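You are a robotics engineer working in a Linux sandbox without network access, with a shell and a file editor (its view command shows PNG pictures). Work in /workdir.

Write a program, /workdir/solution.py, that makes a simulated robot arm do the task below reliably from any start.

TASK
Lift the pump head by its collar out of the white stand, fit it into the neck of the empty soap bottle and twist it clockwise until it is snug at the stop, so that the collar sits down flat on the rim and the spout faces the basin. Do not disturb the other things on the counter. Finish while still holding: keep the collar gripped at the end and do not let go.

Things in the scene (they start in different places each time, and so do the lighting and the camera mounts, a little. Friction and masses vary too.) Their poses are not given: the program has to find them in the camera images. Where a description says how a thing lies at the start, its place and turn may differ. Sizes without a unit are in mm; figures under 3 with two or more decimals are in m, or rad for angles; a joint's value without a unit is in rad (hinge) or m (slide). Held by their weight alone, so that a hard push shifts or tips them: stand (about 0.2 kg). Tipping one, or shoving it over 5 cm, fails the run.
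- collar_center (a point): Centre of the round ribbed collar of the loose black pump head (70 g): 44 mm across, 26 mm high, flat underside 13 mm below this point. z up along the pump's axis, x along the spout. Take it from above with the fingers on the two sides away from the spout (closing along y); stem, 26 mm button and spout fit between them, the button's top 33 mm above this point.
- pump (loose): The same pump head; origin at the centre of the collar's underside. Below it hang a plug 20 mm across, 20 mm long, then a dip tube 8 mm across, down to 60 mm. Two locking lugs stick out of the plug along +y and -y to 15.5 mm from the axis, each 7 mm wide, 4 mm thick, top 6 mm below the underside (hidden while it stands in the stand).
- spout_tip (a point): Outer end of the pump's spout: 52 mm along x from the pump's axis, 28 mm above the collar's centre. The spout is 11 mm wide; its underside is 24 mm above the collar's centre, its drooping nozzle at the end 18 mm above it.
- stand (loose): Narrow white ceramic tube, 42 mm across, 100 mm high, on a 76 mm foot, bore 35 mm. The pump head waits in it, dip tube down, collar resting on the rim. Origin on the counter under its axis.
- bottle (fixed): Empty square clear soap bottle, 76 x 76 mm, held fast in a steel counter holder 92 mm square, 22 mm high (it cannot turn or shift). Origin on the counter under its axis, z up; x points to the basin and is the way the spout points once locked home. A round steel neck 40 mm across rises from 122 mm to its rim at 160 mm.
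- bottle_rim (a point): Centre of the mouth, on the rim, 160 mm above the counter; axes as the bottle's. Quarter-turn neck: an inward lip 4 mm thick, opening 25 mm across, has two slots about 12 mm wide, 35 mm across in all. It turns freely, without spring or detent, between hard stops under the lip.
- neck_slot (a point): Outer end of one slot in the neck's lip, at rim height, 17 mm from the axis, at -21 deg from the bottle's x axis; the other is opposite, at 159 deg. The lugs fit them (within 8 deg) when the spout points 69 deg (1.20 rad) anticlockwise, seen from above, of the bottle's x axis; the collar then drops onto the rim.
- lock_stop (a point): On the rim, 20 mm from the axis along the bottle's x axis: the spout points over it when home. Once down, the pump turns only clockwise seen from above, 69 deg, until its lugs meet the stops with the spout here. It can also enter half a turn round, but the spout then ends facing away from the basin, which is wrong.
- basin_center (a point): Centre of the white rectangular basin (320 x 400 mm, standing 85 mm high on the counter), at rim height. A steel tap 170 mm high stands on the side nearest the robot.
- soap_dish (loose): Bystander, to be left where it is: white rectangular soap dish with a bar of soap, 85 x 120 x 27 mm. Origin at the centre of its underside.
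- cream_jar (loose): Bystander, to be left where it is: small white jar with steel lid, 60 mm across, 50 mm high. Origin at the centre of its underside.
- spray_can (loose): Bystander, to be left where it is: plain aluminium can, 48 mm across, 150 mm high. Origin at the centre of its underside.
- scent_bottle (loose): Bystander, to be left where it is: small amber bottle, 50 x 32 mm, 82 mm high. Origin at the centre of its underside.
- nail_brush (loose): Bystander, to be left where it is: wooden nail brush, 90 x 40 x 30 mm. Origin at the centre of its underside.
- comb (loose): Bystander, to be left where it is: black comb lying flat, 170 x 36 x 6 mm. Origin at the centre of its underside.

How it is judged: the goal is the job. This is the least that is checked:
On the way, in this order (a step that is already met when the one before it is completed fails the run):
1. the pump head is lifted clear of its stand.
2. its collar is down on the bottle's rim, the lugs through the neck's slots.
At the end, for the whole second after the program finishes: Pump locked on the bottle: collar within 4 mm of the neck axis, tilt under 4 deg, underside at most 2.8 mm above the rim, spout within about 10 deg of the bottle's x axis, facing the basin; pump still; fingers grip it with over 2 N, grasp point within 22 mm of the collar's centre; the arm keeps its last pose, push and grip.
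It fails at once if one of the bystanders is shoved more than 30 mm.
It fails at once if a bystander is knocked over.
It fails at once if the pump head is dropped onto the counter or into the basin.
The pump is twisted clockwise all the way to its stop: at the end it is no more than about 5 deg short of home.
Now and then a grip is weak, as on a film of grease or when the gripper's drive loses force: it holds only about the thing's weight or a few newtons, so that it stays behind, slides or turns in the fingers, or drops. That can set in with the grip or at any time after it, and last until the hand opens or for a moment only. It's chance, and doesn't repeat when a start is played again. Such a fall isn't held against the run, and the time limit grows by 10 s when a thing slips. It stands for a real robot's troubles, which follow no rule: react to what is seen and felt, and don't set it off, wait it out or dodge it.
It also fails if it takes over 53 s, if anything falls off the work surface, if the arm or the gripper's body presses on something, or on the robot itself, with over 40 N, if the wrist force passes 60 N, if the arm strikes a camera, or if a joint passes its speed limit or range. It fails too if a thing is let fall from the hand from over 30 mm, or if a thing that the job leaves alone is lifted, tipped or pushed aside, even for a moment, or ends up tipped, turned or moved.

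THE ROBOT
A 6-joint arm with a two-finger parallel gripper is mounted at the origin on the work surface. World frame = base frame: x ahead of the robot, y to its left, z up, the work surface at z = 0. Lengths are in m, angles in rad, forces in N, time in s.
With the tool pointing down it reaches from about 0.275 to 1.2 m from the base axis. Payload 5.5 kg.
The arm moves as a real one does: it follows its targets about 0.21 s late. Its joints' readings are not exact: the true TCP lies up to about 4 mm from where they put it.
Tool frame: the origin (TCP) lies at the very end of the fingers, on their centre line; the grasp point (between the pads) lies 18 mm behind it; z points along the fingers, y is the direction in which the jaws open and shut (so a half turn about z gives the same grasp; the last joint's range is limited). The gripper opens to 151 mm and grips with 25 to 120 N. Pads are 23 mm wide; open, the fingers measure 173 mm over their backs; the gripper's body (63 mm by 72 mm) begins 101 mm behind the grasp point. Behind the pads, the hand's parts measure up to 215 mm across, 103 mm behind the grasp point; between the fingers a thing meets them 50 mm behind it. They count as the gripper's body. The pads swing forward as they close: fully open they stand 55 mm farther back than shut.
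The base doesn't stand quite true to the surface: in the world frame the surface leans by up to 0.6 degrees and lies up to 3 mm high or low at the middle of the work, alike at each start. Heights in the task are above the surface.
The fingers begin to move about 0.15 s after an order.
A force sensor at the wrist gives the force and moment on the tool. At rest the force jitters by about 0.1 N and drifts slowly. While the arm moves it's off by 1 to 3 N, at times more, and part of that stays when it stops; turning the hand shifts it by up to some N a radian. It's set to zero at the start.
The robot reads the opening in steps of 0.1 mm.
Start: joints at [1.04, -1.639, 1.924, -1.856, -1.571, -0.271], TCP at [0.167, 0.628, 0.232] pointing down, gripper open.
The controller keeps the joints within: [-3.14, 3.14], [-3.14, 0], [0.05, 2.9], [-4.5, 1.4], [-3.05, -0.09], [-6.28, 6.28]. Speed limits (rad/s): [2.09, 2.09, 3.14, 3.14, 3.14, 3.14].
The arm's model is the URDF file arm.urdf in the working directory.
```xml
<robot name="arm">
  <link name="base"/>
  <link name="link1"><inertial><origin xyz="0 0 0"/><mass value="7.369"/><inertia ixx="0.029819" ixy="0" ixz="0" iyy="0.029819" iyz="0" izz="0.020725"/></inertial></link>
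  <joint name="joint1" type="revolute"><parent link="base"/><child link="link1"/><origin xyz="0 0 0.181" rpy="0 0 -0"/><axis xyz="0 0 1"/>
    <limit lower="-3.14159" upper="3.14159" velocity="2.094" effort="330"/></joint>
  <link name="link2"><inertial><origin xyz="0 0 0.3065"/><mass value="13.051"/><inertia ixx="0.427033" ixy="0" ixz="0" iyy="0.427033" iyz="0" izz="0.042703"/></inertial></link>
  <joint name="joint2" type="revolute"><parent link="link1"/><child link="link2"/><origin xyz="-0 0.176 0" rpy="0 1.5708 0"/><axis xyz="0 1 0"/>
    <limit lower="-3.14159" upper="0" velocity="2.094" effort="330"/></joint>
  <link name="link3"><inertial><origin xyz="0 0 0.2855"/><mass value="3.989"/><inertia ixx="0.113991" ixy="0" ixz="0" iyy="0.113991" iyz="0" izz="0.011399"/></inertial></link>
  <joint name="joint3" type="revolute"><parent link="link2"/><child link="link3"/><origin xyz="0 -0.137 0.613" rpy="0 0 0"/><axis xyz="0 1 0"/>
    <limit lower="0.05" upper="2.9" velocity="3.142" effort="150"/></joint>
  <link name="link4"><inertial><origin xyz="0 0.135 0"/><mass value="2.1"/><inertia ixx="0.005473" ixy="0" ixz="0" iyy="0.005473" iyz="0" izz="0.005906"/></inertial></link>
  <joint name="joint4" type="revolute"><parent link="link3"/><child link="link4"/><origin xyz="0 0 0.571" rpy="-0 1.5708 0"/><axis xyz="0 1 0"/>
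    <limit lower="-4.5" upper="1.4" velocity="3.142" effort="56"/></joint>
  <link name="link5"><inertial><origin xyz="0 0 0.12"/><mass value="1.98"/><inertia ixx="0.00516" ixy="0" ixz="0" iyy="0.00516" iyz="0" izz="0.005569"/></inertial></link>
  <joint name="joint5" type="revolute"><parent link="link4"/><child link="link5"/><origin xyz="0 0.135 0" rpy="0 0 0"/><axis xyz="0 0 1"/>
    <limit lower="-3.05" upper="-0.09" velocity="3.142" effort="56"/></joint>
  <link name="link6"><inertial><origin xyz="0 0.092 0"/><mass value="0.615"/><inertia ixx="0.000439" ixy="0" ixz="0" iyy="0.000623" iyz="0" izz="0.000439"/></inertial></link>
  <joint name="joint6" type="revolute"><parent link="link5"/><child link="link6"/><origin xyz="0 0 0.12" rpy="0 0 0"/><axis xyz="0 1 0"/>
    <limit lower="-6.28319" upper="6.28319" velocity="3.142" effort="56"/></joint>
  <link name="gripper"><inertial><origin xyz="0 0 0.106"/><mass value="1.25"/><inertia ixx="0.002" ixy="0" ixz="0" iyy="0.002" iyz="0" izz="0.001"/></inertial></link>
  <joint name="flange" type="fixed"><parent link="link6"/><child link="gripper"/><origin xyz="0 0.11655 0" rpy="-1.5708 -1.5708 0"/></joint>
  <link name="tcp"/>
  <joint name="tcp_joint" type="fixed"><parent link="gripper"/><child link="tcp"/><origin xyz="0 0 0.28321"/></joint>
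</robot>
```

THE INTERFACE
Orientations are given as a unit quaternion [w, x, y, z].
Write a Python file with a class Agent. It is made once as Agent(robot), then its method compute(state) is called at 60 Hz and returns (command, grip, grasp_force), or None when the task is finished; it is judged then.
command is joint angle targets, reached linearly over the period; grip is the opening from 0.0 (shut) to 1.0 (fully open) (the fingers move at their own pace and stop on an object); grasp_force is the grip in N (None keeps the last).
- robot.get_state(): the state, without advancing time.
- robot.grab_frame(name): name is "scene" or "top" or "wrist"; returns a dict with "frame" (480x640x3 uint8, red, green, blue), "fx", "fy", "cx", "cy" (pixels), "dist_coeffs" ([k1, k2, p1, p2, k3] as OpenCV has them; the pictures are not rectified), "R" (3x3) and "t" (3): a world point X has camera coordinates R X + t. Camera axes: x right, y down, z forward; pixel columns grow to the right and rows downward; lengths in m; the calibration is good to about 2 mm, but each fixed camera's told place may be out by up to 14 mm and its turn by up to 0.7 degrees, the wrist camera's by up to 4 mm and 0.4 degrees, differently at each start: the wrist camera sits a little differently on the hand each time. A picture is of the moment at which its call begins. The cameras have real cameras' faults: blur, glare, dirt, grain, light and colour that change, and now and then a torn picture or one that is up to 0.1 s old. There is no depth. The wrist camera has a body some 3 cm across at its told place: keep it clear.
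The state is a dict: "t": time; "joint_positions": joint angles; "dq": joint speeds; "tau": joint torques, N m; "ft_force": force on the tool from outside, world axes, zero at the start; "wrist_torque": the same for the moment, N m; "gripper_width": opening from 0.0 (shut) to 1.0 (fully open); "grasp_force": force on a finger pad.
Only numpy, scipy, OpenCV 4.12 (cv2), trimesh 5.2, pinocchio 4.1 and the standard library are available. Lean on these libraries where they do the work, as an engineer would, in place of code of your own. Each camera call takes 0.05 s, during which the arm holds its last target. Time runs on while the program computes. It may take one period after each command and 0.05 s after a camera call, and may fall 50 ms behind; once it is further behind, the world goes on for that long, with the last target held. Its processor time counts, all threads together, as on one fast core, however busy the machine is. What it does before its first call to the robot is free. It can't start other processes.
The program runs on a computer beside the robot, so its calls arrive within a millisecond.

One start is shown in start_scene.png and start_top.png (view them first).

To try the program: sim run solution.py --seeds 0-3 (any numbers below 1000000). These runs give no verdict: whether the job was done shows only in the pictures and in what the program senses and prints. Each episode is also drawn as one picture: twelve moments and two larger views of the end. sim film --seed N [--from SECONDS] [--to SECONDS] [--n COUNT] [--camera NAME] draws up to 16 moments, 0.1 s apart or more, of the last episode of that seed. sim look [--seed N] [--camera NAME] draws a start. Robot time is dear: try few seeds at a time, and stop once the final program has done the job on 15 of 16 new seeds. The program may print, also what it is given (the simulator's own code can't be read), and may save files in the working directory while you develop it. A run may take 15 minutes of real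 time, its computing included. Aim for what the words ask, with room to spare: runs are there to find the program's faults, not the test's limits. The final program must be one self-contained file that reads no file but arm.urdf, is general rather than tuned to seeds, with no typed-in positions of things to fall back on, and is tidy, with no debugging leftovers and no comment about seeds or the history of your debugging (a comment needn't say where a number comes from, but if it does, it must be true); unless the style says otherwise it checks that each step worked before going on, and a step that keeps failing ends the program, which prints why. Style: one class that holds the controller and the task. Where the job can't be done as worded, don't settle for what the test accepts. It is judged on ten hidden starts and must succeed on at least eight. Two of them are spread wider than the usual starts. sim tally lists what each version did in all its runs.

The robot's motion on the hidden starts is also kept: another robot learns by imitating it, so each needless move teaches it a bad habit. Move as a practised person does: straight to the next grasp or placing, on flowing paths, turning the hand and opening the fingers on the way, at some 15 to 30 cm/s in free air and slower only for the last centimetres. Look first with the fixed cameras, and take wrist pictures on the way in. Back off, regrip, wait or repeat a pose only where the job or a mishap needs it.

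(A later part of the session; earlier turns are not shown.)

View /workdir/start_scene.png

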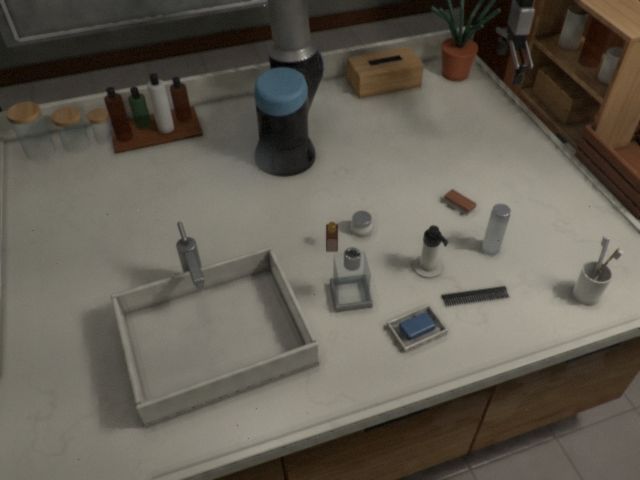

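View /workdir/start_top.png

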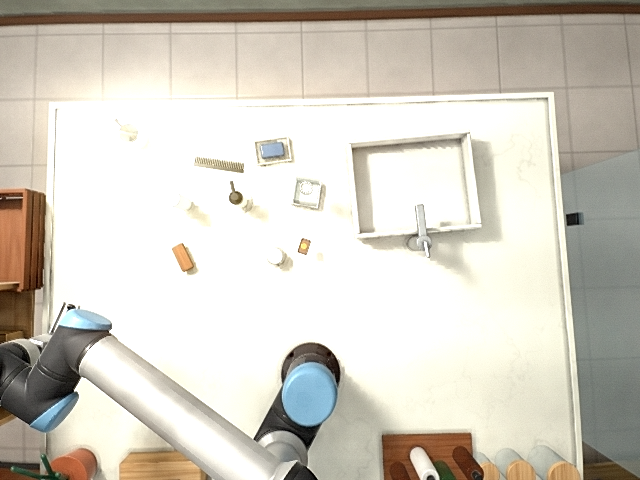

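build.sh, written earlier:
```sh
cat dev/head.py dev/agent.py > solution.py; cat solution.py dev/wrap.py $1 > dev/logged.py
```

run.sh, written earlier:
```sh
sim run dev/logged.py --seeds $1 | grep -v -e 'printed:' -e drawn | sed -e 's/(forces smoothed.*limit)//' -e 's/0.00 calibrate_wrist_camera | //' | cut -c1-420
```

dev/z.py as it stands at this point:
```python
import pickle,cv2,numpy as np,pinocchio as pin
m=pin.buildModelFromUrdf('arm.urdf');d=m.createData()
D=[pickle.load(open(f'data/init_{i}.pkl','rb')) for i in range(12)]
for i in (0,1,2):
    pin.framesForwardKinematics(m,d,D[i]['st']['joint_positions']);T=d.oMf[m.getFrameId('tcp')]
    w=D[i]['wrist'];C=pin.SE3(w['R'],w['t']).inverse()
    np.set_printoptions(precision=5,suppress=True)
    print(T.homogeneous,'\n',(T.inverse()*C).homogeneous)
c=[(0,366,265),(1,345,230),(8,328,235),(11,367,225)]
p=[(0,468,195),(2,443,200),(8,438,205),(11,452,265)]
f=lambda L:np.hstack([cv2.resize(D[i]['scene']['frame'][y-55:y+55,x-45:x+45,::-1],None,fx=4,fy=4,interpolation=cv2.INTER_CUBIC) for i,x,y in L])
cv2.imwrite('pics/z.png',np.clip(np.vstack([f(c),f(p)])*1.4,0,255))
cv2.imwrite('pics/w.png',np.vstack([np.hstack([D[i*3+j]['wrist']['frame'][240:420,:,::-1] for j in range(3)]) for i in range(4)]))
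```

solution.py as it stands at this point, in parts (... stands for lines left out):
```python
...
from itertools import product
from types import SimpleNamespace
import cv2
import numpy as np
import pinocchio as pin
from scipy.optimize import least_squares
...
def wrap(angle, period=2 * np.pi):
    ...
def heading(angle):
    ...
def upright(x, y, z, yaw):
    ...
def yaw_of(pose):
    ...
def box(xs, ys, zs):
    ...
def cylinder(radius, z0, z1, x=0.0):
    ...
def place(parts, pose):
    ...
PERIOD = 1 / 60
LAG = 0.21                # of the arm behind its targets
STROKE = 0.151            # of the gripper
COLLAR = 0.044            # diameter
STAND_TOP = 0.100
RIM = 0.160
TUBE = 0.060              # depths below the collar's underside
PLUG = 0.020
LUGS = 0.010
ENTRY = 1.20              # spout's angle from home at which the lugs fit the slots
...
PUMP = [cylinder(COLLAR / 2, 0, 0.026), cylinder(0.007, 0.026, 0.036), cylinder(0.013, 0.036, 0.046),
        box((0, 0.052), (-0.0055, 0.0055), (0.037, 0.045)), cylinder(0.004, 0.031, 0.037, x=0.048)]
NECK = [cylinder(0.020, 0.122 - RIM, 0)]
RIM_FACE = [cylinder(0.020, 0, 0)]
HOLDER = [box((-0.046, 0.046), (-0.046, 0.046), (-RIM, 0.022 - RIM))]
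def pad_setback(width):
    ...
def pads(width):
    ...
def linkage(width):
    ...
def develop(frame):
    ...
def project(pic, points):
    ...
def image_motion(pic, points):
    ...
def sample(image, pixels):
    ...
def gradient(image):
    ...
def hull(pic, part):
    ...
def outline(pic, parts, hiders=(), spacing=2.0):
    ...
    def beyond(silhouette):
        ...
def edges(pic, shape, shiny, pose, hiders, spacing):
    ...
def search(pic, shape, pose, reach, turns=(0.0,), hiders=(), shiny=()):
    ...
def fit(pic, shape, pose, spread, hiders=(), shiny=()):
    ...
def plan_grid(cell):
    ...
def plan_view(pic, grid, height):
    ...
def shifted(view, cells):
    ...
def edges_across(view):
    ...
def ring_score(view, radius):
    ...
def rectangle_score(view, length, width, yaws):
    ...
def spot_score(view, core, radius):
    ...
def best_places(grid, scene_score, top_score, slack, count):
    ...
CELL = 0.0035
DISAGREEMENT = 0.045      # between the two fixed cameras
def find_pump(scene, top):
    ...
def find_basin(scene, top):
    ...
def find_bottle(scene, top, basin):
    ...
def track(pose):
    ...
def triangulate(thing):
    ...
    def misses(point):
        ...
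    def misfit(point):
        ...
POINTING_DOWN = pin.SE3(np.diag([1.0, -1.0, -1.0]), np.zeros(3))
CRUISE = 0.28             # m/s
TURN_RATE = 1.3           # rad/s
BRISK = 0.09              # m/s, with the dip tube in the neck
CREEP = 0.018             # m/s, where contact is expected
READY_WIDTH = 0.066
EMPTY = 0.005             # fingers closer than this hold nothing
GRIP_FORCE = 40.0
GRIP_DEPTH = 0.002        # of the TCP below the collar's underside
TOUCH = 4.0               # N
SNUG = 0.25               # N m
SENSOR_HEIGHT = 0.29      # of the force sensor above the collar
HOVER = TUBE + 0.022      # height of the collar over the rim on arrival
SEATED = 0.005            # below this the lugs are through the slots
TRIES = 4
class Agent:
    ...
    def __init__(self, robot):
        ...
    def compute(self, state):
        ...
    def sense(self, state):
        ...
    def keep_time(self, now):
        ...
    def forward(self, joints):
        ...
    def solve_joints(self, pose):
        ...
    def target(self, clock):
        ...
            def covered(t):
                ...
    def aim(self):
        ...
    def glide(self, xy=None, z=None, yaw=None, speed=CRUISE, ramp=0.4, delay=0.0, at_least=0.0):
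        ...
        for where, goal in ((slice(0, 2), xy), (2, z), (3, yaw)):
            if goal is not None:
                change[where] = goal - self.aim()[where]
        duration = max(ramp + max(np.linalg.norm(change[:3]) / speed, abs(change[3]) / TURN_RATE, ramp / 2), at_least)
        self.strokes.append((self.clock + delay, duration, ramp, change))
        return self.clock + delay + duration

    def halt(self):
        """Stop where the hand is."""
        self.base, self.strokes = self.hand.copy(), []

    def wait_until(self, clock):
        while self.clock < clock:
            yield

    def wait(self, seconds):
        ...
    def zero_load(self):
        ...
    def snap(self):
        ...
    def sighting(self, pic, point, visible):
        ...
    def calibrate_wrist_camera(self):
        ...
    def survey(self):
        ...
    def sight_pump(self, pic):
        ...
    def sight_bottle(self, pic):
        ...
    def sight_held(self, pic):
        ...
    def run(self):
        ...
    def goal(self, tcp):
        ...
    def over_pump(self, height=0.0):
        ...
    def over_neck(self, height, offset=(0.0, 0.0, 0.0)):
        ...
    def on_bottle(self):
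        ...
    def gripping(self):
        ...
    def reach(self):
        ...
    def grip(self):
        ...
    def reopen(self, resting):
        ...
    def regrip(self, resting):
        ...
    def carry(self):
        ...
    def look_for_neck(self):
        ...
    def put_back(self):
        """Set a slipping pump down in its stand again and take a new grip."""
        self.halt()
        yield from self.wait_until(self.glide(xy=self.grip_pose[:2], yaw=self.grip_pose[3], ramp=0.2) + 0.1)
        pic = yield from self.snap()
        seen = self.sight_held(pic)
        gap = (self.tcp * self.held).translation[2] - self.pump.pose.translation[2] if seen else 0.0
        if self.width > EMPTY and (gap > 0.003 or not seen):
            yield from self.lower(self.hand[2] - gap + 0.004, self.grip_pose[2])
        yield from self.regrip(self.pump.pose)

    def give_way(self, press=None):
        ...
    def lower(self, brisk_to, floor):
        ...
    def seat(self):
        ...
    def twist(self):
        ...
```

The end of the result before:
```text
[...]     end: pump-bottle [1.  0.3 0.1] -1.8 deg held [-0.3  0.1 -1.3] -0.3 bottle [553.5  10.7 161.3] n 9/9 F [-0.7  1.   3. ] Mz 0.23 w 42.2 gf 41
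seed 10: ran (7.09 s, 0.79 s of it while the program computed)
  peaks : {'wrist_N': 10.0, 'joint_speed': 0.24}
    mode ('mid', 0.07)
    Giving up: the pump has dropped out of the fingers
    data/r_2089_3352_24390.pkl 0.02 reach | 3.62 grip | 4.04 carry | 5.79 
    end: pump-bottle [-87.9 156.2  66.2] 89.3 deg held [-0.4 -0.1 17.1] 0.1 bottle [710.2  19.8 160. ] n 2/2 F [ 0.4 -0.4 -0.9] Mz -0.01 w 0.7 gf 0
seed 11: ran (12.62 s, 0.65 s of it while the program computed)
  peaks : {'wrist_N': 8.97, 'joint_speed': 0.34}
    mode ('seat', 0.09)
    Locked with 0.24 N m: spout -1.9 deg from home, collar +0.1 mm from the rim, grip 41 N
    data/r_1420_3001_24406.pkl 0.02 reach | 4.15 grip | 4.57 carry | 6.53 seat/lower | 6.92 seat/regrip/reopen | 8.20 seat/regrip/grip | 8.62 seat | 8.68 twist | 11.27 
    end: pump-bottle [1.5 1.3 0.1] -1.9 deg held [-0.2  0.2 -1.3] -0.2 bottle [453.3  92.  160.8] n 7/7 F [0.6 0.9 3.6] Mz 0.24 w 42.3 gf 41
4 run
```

```bash
cd /workdir; python3 dev/show.py data/r_1495_3064_24414.pkl t 4.9 5.9 3
```

```text
4.92 carry [ 469.9  219.6  109.2   28.1] [  0.4   0.   28.6   0. ] F [-0.5  1.6 -1.4] M [-0.2  5.4 -1.6] w42.2 g41 v96
4.97 carry [ 470.1  219.7  114.2   28.1] [  0.2   0.   33.5   0. ] F [-1.1  0.3 -1.1] M [-0.9 -3.5 -0.2] w42.2 g41 v109
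5.02 carry [ 470.1  219.7  120.4   28.1] [  0.2   0.   37.4   0. ] F [-0.8 -0.6 -1.8] M [ 0.8  0.8 -0.7] w42.2 g41 v138
5.12 put_back [ 470.3  219.7  136.8   28.1] [ 0.  0.  0.  0.] F [-1.2  1.4 -0.4] M [ 0.2  2.3 -0.8] w43.7 g8 v182
5.17 put_back [ 470.6  219.7  145.5   28.1] [-0.3 -0.  -8.8  0. ] F [-1.4 -0.9  1.3] M [-7.4 28.7 -1.3] w45.9 g0 v173
5.22 put_back [ 471.9  219.8  149.7   28.1] [ -1.4  -0.1 -12.9   0. ] F [ 1.   0.8  4.9] M [  2.5 -17.6  -1.7] w45.9 g0 v9
5.27 put_back [ 471.7  219.8  147.7   28.1] [ -1.1  -0.1 -11.    0. ] F [-0.4  1.5  0.1] M [ 0.5 -1.  -0.2] w45.9 g0 v67
5.32 put_back [ 471.   219.7  144.5   28.1] [-0.3 -0.  -7.7  0. ] F [-1.1  0.8 -0.4] M [-0.5  1.9 -0.8] w44.5 g0 v63
5.37 put_back [ 470.6  219.7  141.8   28.1] [ 0.1  0.  -5.1  0. ] F [-0.7  0.1 -1.2] M [ 0.4  1.3 -1. ] w37.0 g0 v44
5.42 put_back [ 470.5  219.7  140.    28.1] [ 0.3  0.  -3.2 -0. ] F [-0.4  0.1 -0.9] M [ 0.6  0.2 -0.8] w29.1 g0 v29
5.47 put_back [ 471.1  219.7  139.4   28.1] [-0.3  0.  -2.6  0. ] F [-5.6  0.1 30.1] M [-20.2 246.   -0.9] w22.7 g38 v36
5.52 put_back [ 471.9  219.8  139.5   28.1] [-1.1 -0.1 -2.7 -0. ] F [-6.7 -0.4 29.1] M [-32.9 266.   -0.9] w22.6 g41 v9
5.62 rip/reopen [ 472.5  219.9  139.4   28.1] [-1.7 -0.2 -2.7 -0. ] F [-6.5 -0.2 31.9] M [-28.8 252.4  -1.2] w22.6 g41 v5
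5.67 rip/reopen [ 472.7  219.9  139.4   28.1] [-1.9 -0.2 -2.6 -0. ] F [-8.2 -0.4 34.3] M [-33.3 306.8  -1.2] w22.6 g41 v2
5.72 rip/reopen [ 472.8  219.9  139.4   28.1] [-2.  -0.2 -2.6 -0. ] F [-8.5 -0.3 35.5] M [-32.8 324.8  -1. ] w22.6 g41 v3
5.77 rip/reopen [ 472.6  219.9  139.1   28.1] [-1.8 -0.2 -2.3 -0. ] F [ 1.6  0.4  2.3] M [ -5.1 -33.2  -1.4] w26.4 g0 v37
5.82 rip/reopen [ 471.4  219.8  137.7   28.1] [-0.6 -0.1 -0.9 -0. ] F [ 0.1  1.1 -0.7] M [ 0.1  9.1 -0.6] w34.3 g0 v28
5.87 rip/reopen [ 470.9  219.7  137.    28.1] [-0.1 -0.  -0.3 -0. ] F [-0.3  0.5 -0.3] M [ 0.5  3.1 -1. ] w42.2 g0 v7
```

```bash
cd /workdir; python3 - <<'E'
s=open('dev/agent.py').read()
def rep(a,b):
    global s
    assert s.count(a)==1,a
    s=s.replace(a,b)
rep('''    def halt(self):
        """Stop where the hand is."""
        self.base, self.strokes = self.hand.copy(), []
''','''    def halt(self, coast=0.0):
        """Stop where the hand is, or where it will be after coasting for so many seconds."""
        self.base, self.strokes = self.hand + coast * self.velocity[[0, 1, 2, 5]], []
''')
rep('''take a new grip."""
        self.halt()
''','''take a new grip."""
        self.halt(coast=0.13)
''')
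rep('''            yield from self.lower(self.hand[2] - gap + 0.004, self.grip_pose[2])''','''            yield from self.lower(self.hand[2] - gap + 0.006, self.grip_pose[2])''')
open('dev/agent.py','w').write(s)
E
sh dev/build.sh dev/fault2.py; sh dev/run.sh 8;  sim run solution.py --seeds 400-407 | grep -v -e printed: -e drawn | sed 's/(forces smoothed.*limit)//'
```

```text
seed 8: ran (15.36 s, 0.66 s of it while the program computed)
  peaks : {'wrist_N': 16.31, 'joint_speed': 0.34}
    mode ('lift', 0.2)
    Locked with 0.21 N m: spout -1.3 deg from home, collar +0.0 mm from the rim, grip 41 N
    data/r_1495_3064_24481.pkl 0.02 reach | 3.91 grip | 4.33 carry | 4.92 put_back | 5.34 put_back/lower | 5.41 put_back/regrip/reopen | 6.89 put_back/regrip/grip | 7.31 carry | 9.46 seat/lower | 11.51 seat | 11.53 twist | 14.01 
    end: pump-bottle [0.5 1.4 0. ] -1.3 deg held [-0.3  0.4 -1.3] -0.2 bottle [583.5  -9.3 161.1] n 7/7 F [1.  2.4 3.2] Mz 0.20 w 42.2 gf 41
1 run
seed 400: ran (12.67 s, 0.77 s of it while the program computed)
  peaks : {'wrist_N': 17.2, 'joint_speed': 0.46}
    Locked with 0.22 N m: spout -1.7 deg from home, collar -3.0 mm from the rim, grip 41 N
seed 401: ran (12.67 s, 0.94 s of it while the program computed)
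  peaks : {'wrist_N': 15.94, 'joint_speed': 0.49}
    Locked with 0.24 N m: spout -2.4 deg from home, collar -0.0 mm from the rim, grip 41 N
seed 402: ran (12.32 s, 0.65 s of it while the program computed)
  peaks : {'wrist_N': 15.69, 'joint_speed': 0.34}
    Locked with 0.22 N m: spout -1.9 deg from home, collar -1.2 mm from the rim, grip 41 N
seed 403: ran (12.47 s, 0.68 s of it while the program computed)
  peaks : {'wrist_N': 15.89, 'joint_speed': 0.37}
    Locked with 0.22 N m: spout -1.7 deg from home, collar -0.1 mm from the rim, grip 41 N
seed 404: ran (14.46 s, 0.72 s of it while the program computed)
  peaks : {'wrist_N': 16.32, 'joint_speed': 0.46}
    Locked with 0.23 N m: spout -1.9 deg from home, collar -0.9 mm from the rim, grip 41 N
seed 405: ran (12.32 s, 0.62 s of it while the program computed)
  peaks : {'wrist_N': 17.48, 'joint_speed': 0.39}
    Locked with 0.20 N m: spout -2.1 deg from home, collar -1.4 mm from the rim, grip 41 N
seed 406: ran (15.52 s, 0.7 s of it while the program computed)
  peaks : {'wrist_N': 9.29, 'joint_speed': 0.34}
    Locked with 0.23 N m: spout -2.2 deg from home, collar +1.5 mm from the rim, grip 41 N
seed 407: ran (12.53 s, 0.5 s of it while the program computed)
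  peaks : {'wrist_N': 17.45, 'joint_speed': 0.34}
    Locked with 0.23 N m: spout -1.7 deg from home, collar -2.0 mm from the rim, grip 41 N
8 run
```

```bash
cd /workdir; sim run solution.py --seeds 408-415 | grep -v -e printed: -e drawn | sed 's/(forces smoothed.*limit)//'; sim tally | tail -2; sim film --seed 404 --from 4 --to 13 --n 16 --camera wrist; sim film --seed 406 --from 4 --to 14 --n 16 --camera wrist; python3 - <<'E'
import cv2,glob,numpy as np
ims=[cv2.imread(glob.glob(f'pics/film_*_{s}.png')[0])[675:,:600][100:350,150:500] for s in range(400,416)]
cv2.imwrite('pics/z.png',np.vstack([np.hstack(ims[i:i+4]) for i in range(0,16,4)]))
a=[cv2.imread(sorted(glob.glob(f'pics/part_*_{s}.png'))[-1]) for s in(404,406)]
cv2.imwrite('pics/z0.png',np.vstack(a))
E
```

View /workdir/pics/z.png

View /workdir/pics/z0.png

```text
seed 408: ran (12.56 s, 0.68 s of it while the program computed)
  peaks : {'wrist_N': 18.46, 'joint_speed': 0.34}
    Locked with 0.23 N m: spout -2.4 deg from home, collar -1.9 mm from the rim, grip 41 N
seed 409: ran (12.97 s, 0.57 s of it while the program computed)
  peaks : {'wrist_N': 18.46, 'joint_speed': 0.34}
    Locked with 0.22 N m: spout -2.4 deg from home, collar -1.7 mm from the rim, grip 41 N
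seed 410: ran (12.48 s, 0.62 s of it while the program computed)
  peaks : {'wrist_N': 18.34, 'joint_speed': 0.39}
    Locked with 0.23 N m: spout -2.3 deg from home, collar -1.2 mm from the rim, grip 41 N
seed 411: ran (12.69 s, 0.76 s of it while the program computed)
  peaks : {'wrist_N': 18.26, 'joint_speed': 0.57}
    Locked with 0.20 N m: spout -1.7 deg from home, collar -1.1 mm from the rim, grip 41 N
seed 412: ran (12.74 s, 0.64 s of it while the program computed)
  peaks : {'wrist_N': 18.65, 'joint_speed': 0.34}
    Locked with 0.22 N m: spout -2.6 deg from home, collar -0.8 mm from the rim, grip 41 N
seed 413: ran (12.23 s, 0.62 s of it while the program computed)
  peaks : {'wrist_N': 16.92, 'joint_speed': 0.34}
    Locked with 0.22 N m: spout -2.1 deg from home, collar +0.1 mm from the rim, grip 41 N
seed 414: ran (11.84 s, 0.74 s of it while the program computed)
  peaks : {'wrist_N': 14.49, 'joint_speed': 0.34}
    Locked with 0.23 N m: spout -1.9 deg from home, collar -0.5 mm from the rim, grip 41 N
seed 415: ran (16.07 s, 0.56 s of it while the program computed)
  peaks : {'wrist_N': 17.14, 'joint_speed': 0.34}
    Locked with 0.23 N m: spout -2.1 deg from home, collar -0.2 mm from the rim, grip 41 N
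8 run
version 13, dev/logged.py: 1 runs, on seeds 8; peak wrist force 16 N, highest fall 21 mm, largest shift of a thing to be left alone 0 mm
version 14, solution.py as it stands: 16 runs, on seeds 400-415; peak wrist force 19 N, highest fall 0 mm, largest shift of a thing to be left alone 0 mm
picture: /workdir/pics/part_2_404.png
picture: /workdir/pics/part_3_406.png
```

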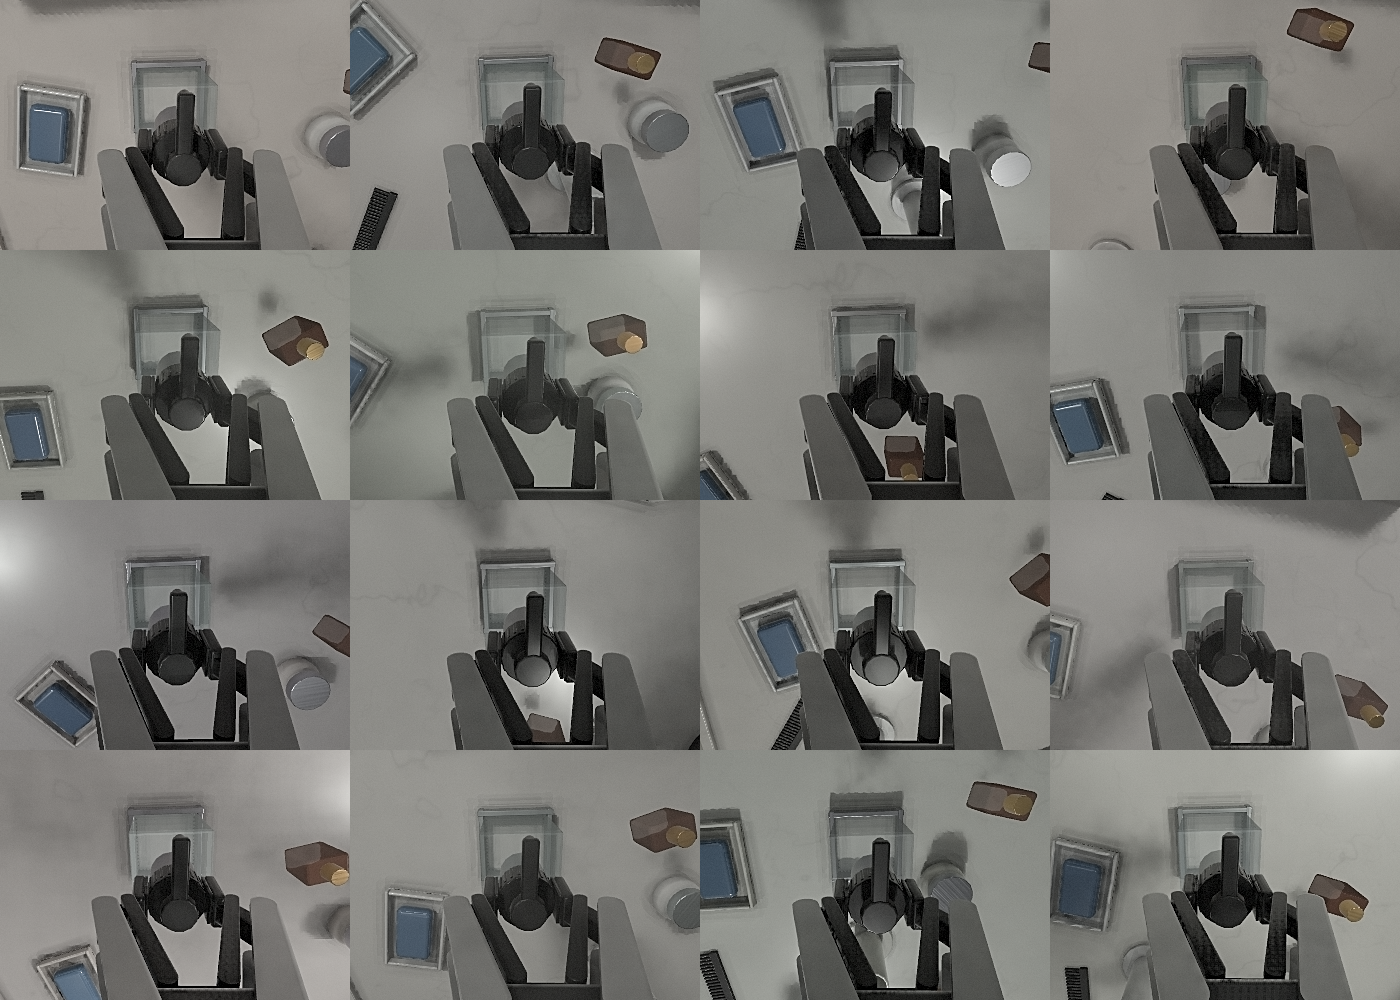

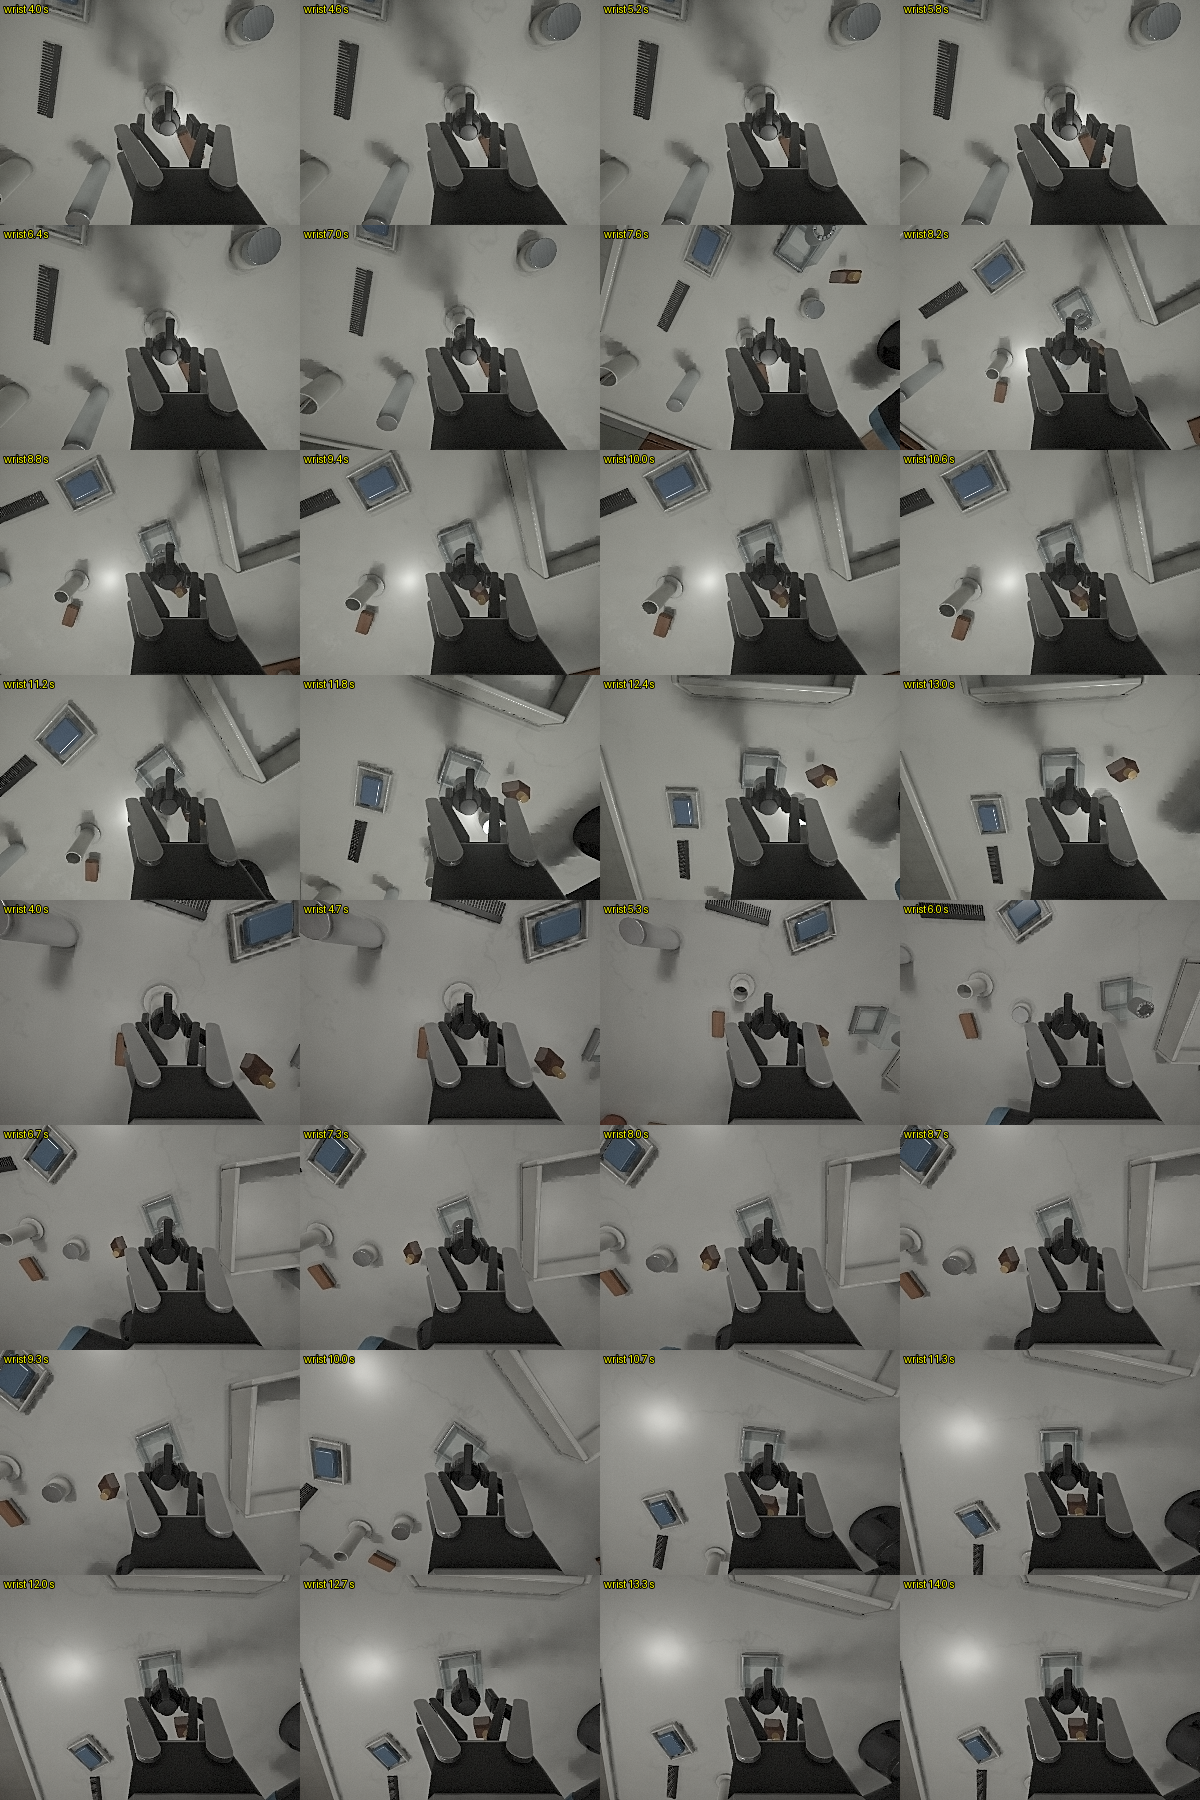

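```bash
cd /workdir; sim film --seed 415 --from 4 --to 14.5 --n 16 --camera wrist; python3 - <<'E'
import cv2,glob,numpy as np
ims=[cv2.resize(cv2.imread(glob.glob(f'pics/film_*_{s}.png')[0])[675:,:600],(300,225)) for s in range(400,416)]
cv2.imwrite('pics/z.png',np.vstack([np.hstack(ims[i:i+4]) for i in range(0,16,4)]+[cv2.imread(sorted(glob.glob('pics/part_*_415.png'))[-1])]))
E
wc -l solution.py; grep -n -i -E 'seed|debug|pickle|open\(|^class |print' solution.py; awk 'length>120' solution.py; sim tally | tail -1
```

View /workdir/pics/z.png

```text
picture: /workdir/pics/part_4_415.png
840 solution.py
393:class Agent:
424:            print(f"Giving up: {reason}")
619:                print(f"Locked with {self.load[5]:.2f} N m: spout {np.degrees(yaw_of(pose)):+.1f} deg from home, "
685:            yield from self.reopen(self.pump.pose)
688:    def reopen(self, resting):
705:        yield from self.reopen(resting)
version 14, solution.py as it stands: 16 runs, on seeds 400-415; peak wrist force 19 N, highest fall 0 mm, largest shift of a thing to be left alone 0 mm
```

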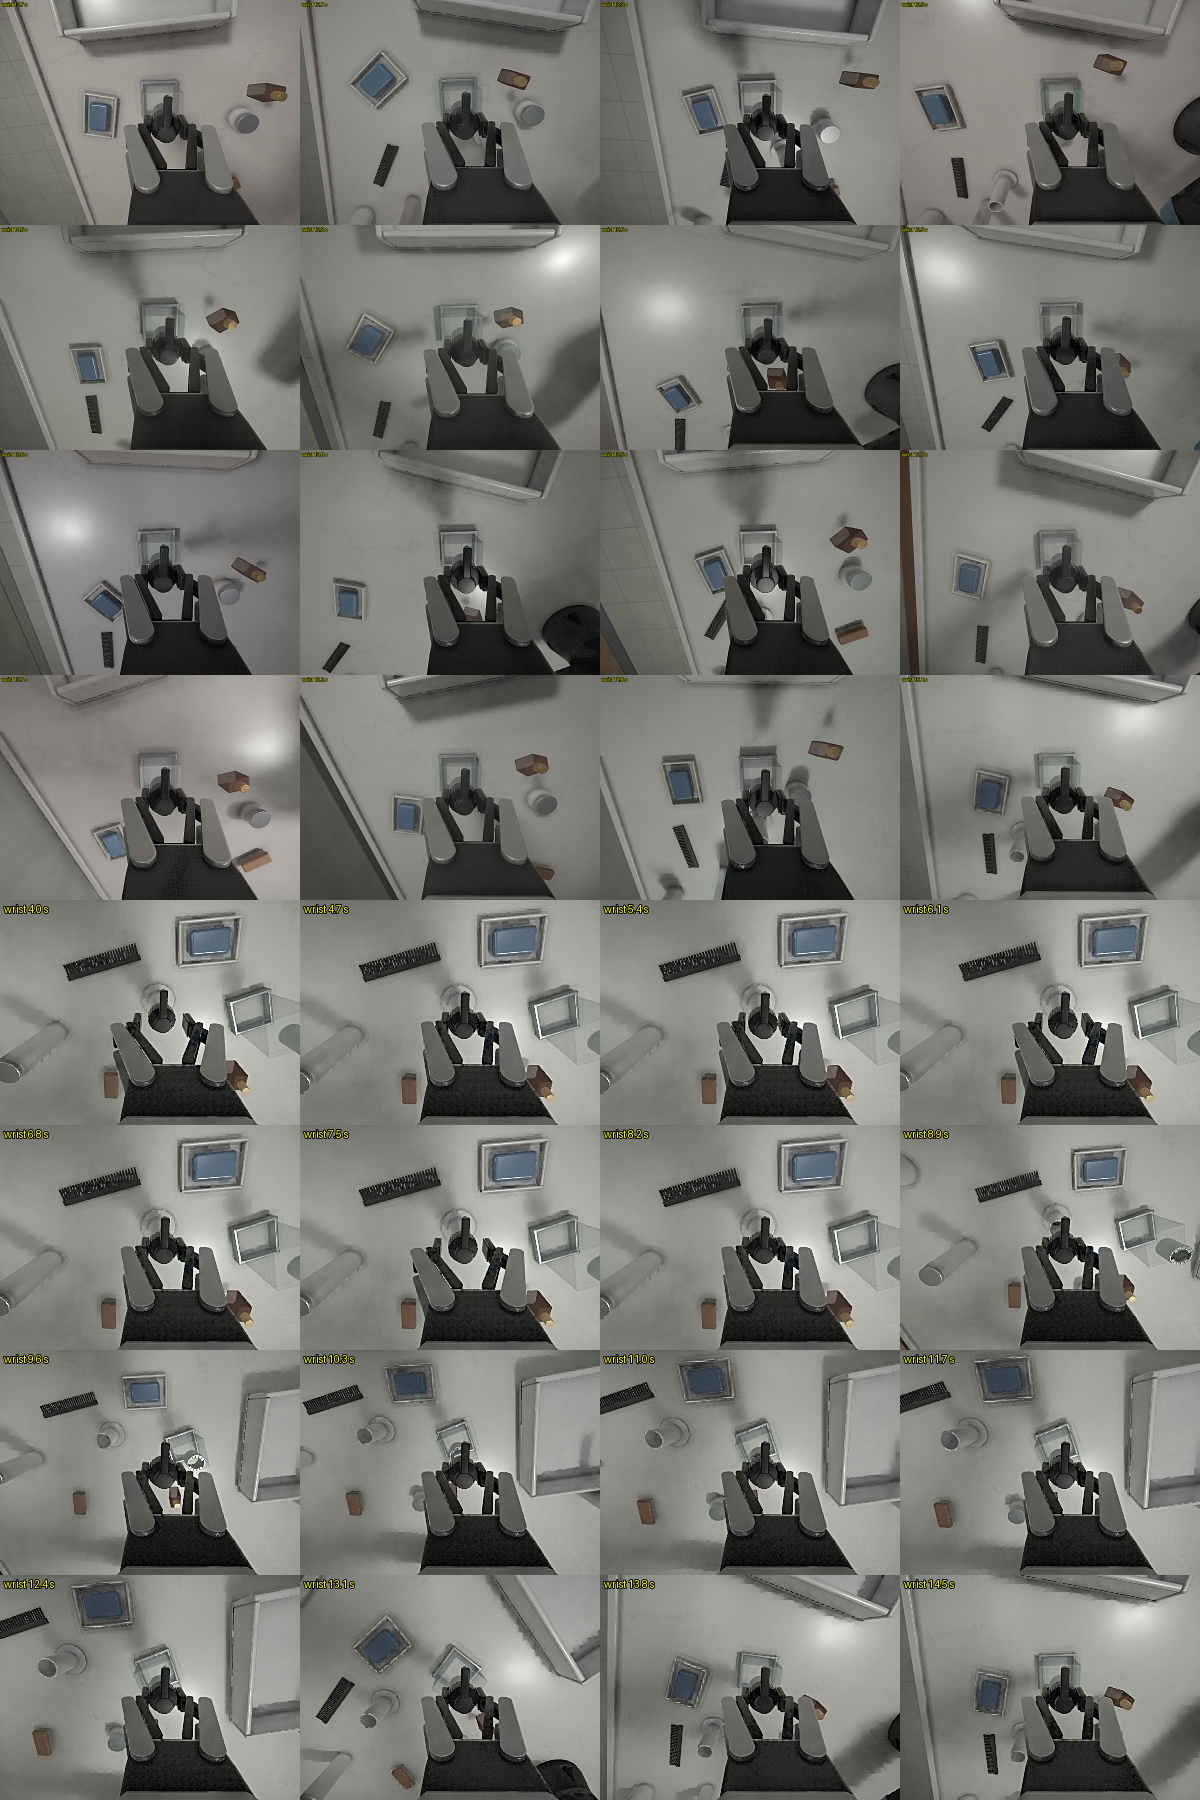

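```bash
cd /workdir; sh dev/build.sh; sh dev/run.sh 404,415; sim tally | tail -2
```

```text
seed 404: ran (12.67 s, 0.73 s of it while the program computed)
  peaks : {'wrist_N': 17.46, 'joint_speed': 0.46}
    Locked with 0.23 N m: spout -1.9 deg from home, collar -0.8 mm from the rim, grip 41 N
    data/r_1862_3181_24754.pkl 0.02 reach | 4.10 grip | 4.52 carry | 6.67 seat/lower | 8.77 seat | 8.78 twist | 11.32 
    end: pump-bottle [ 0.8  0.7 -0.8] -1.9 deg held [-0.7  0.2 -1.3] -0.3 bottle [489.2 -26.2 160.5] n 5/5 F [1.  0.7 3.3] Mz 0.23 w 42.3 gf 41
seed 415: ran (12.47 s, 0.61 s of it while the program computed)
  peaks : {'wrist_N': 16.47, 'joint_speed': 0.34}
    Locked with 0.22 N m: spout -2.1 deg from home, collar +1.2 mm from the rim, grip 41 N
    data/r_1927_3266_24757.pkl 0.02 reach | 4.19 grip | 4.61 carry | 6.58 seat/lower | 8.56 seat | 8.57 twist | 11.12 
    end: pump-bottle [0.3 1.3 1.2] -2.1 deg held [-0.2  0.  -1.3] -0.3 bottle [537.4  -4.  160.2] n 8/8 F [0.5 0.7 2.4] Mz 0.22 w 42.2 gf 41
2 run
version 14, solution.py as it stands: 16 runs, on seeds 400-415; peak wrist force 19 N, highest fall 0 mm, largest shift of a thing to be left alone 0 mm
version 15, dev/logged.py: 2 runs, on seeds 404,415; peak wrist force 18 N, highest fall 0 mm, largest shift of a thing to be left alone 0 mm
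```

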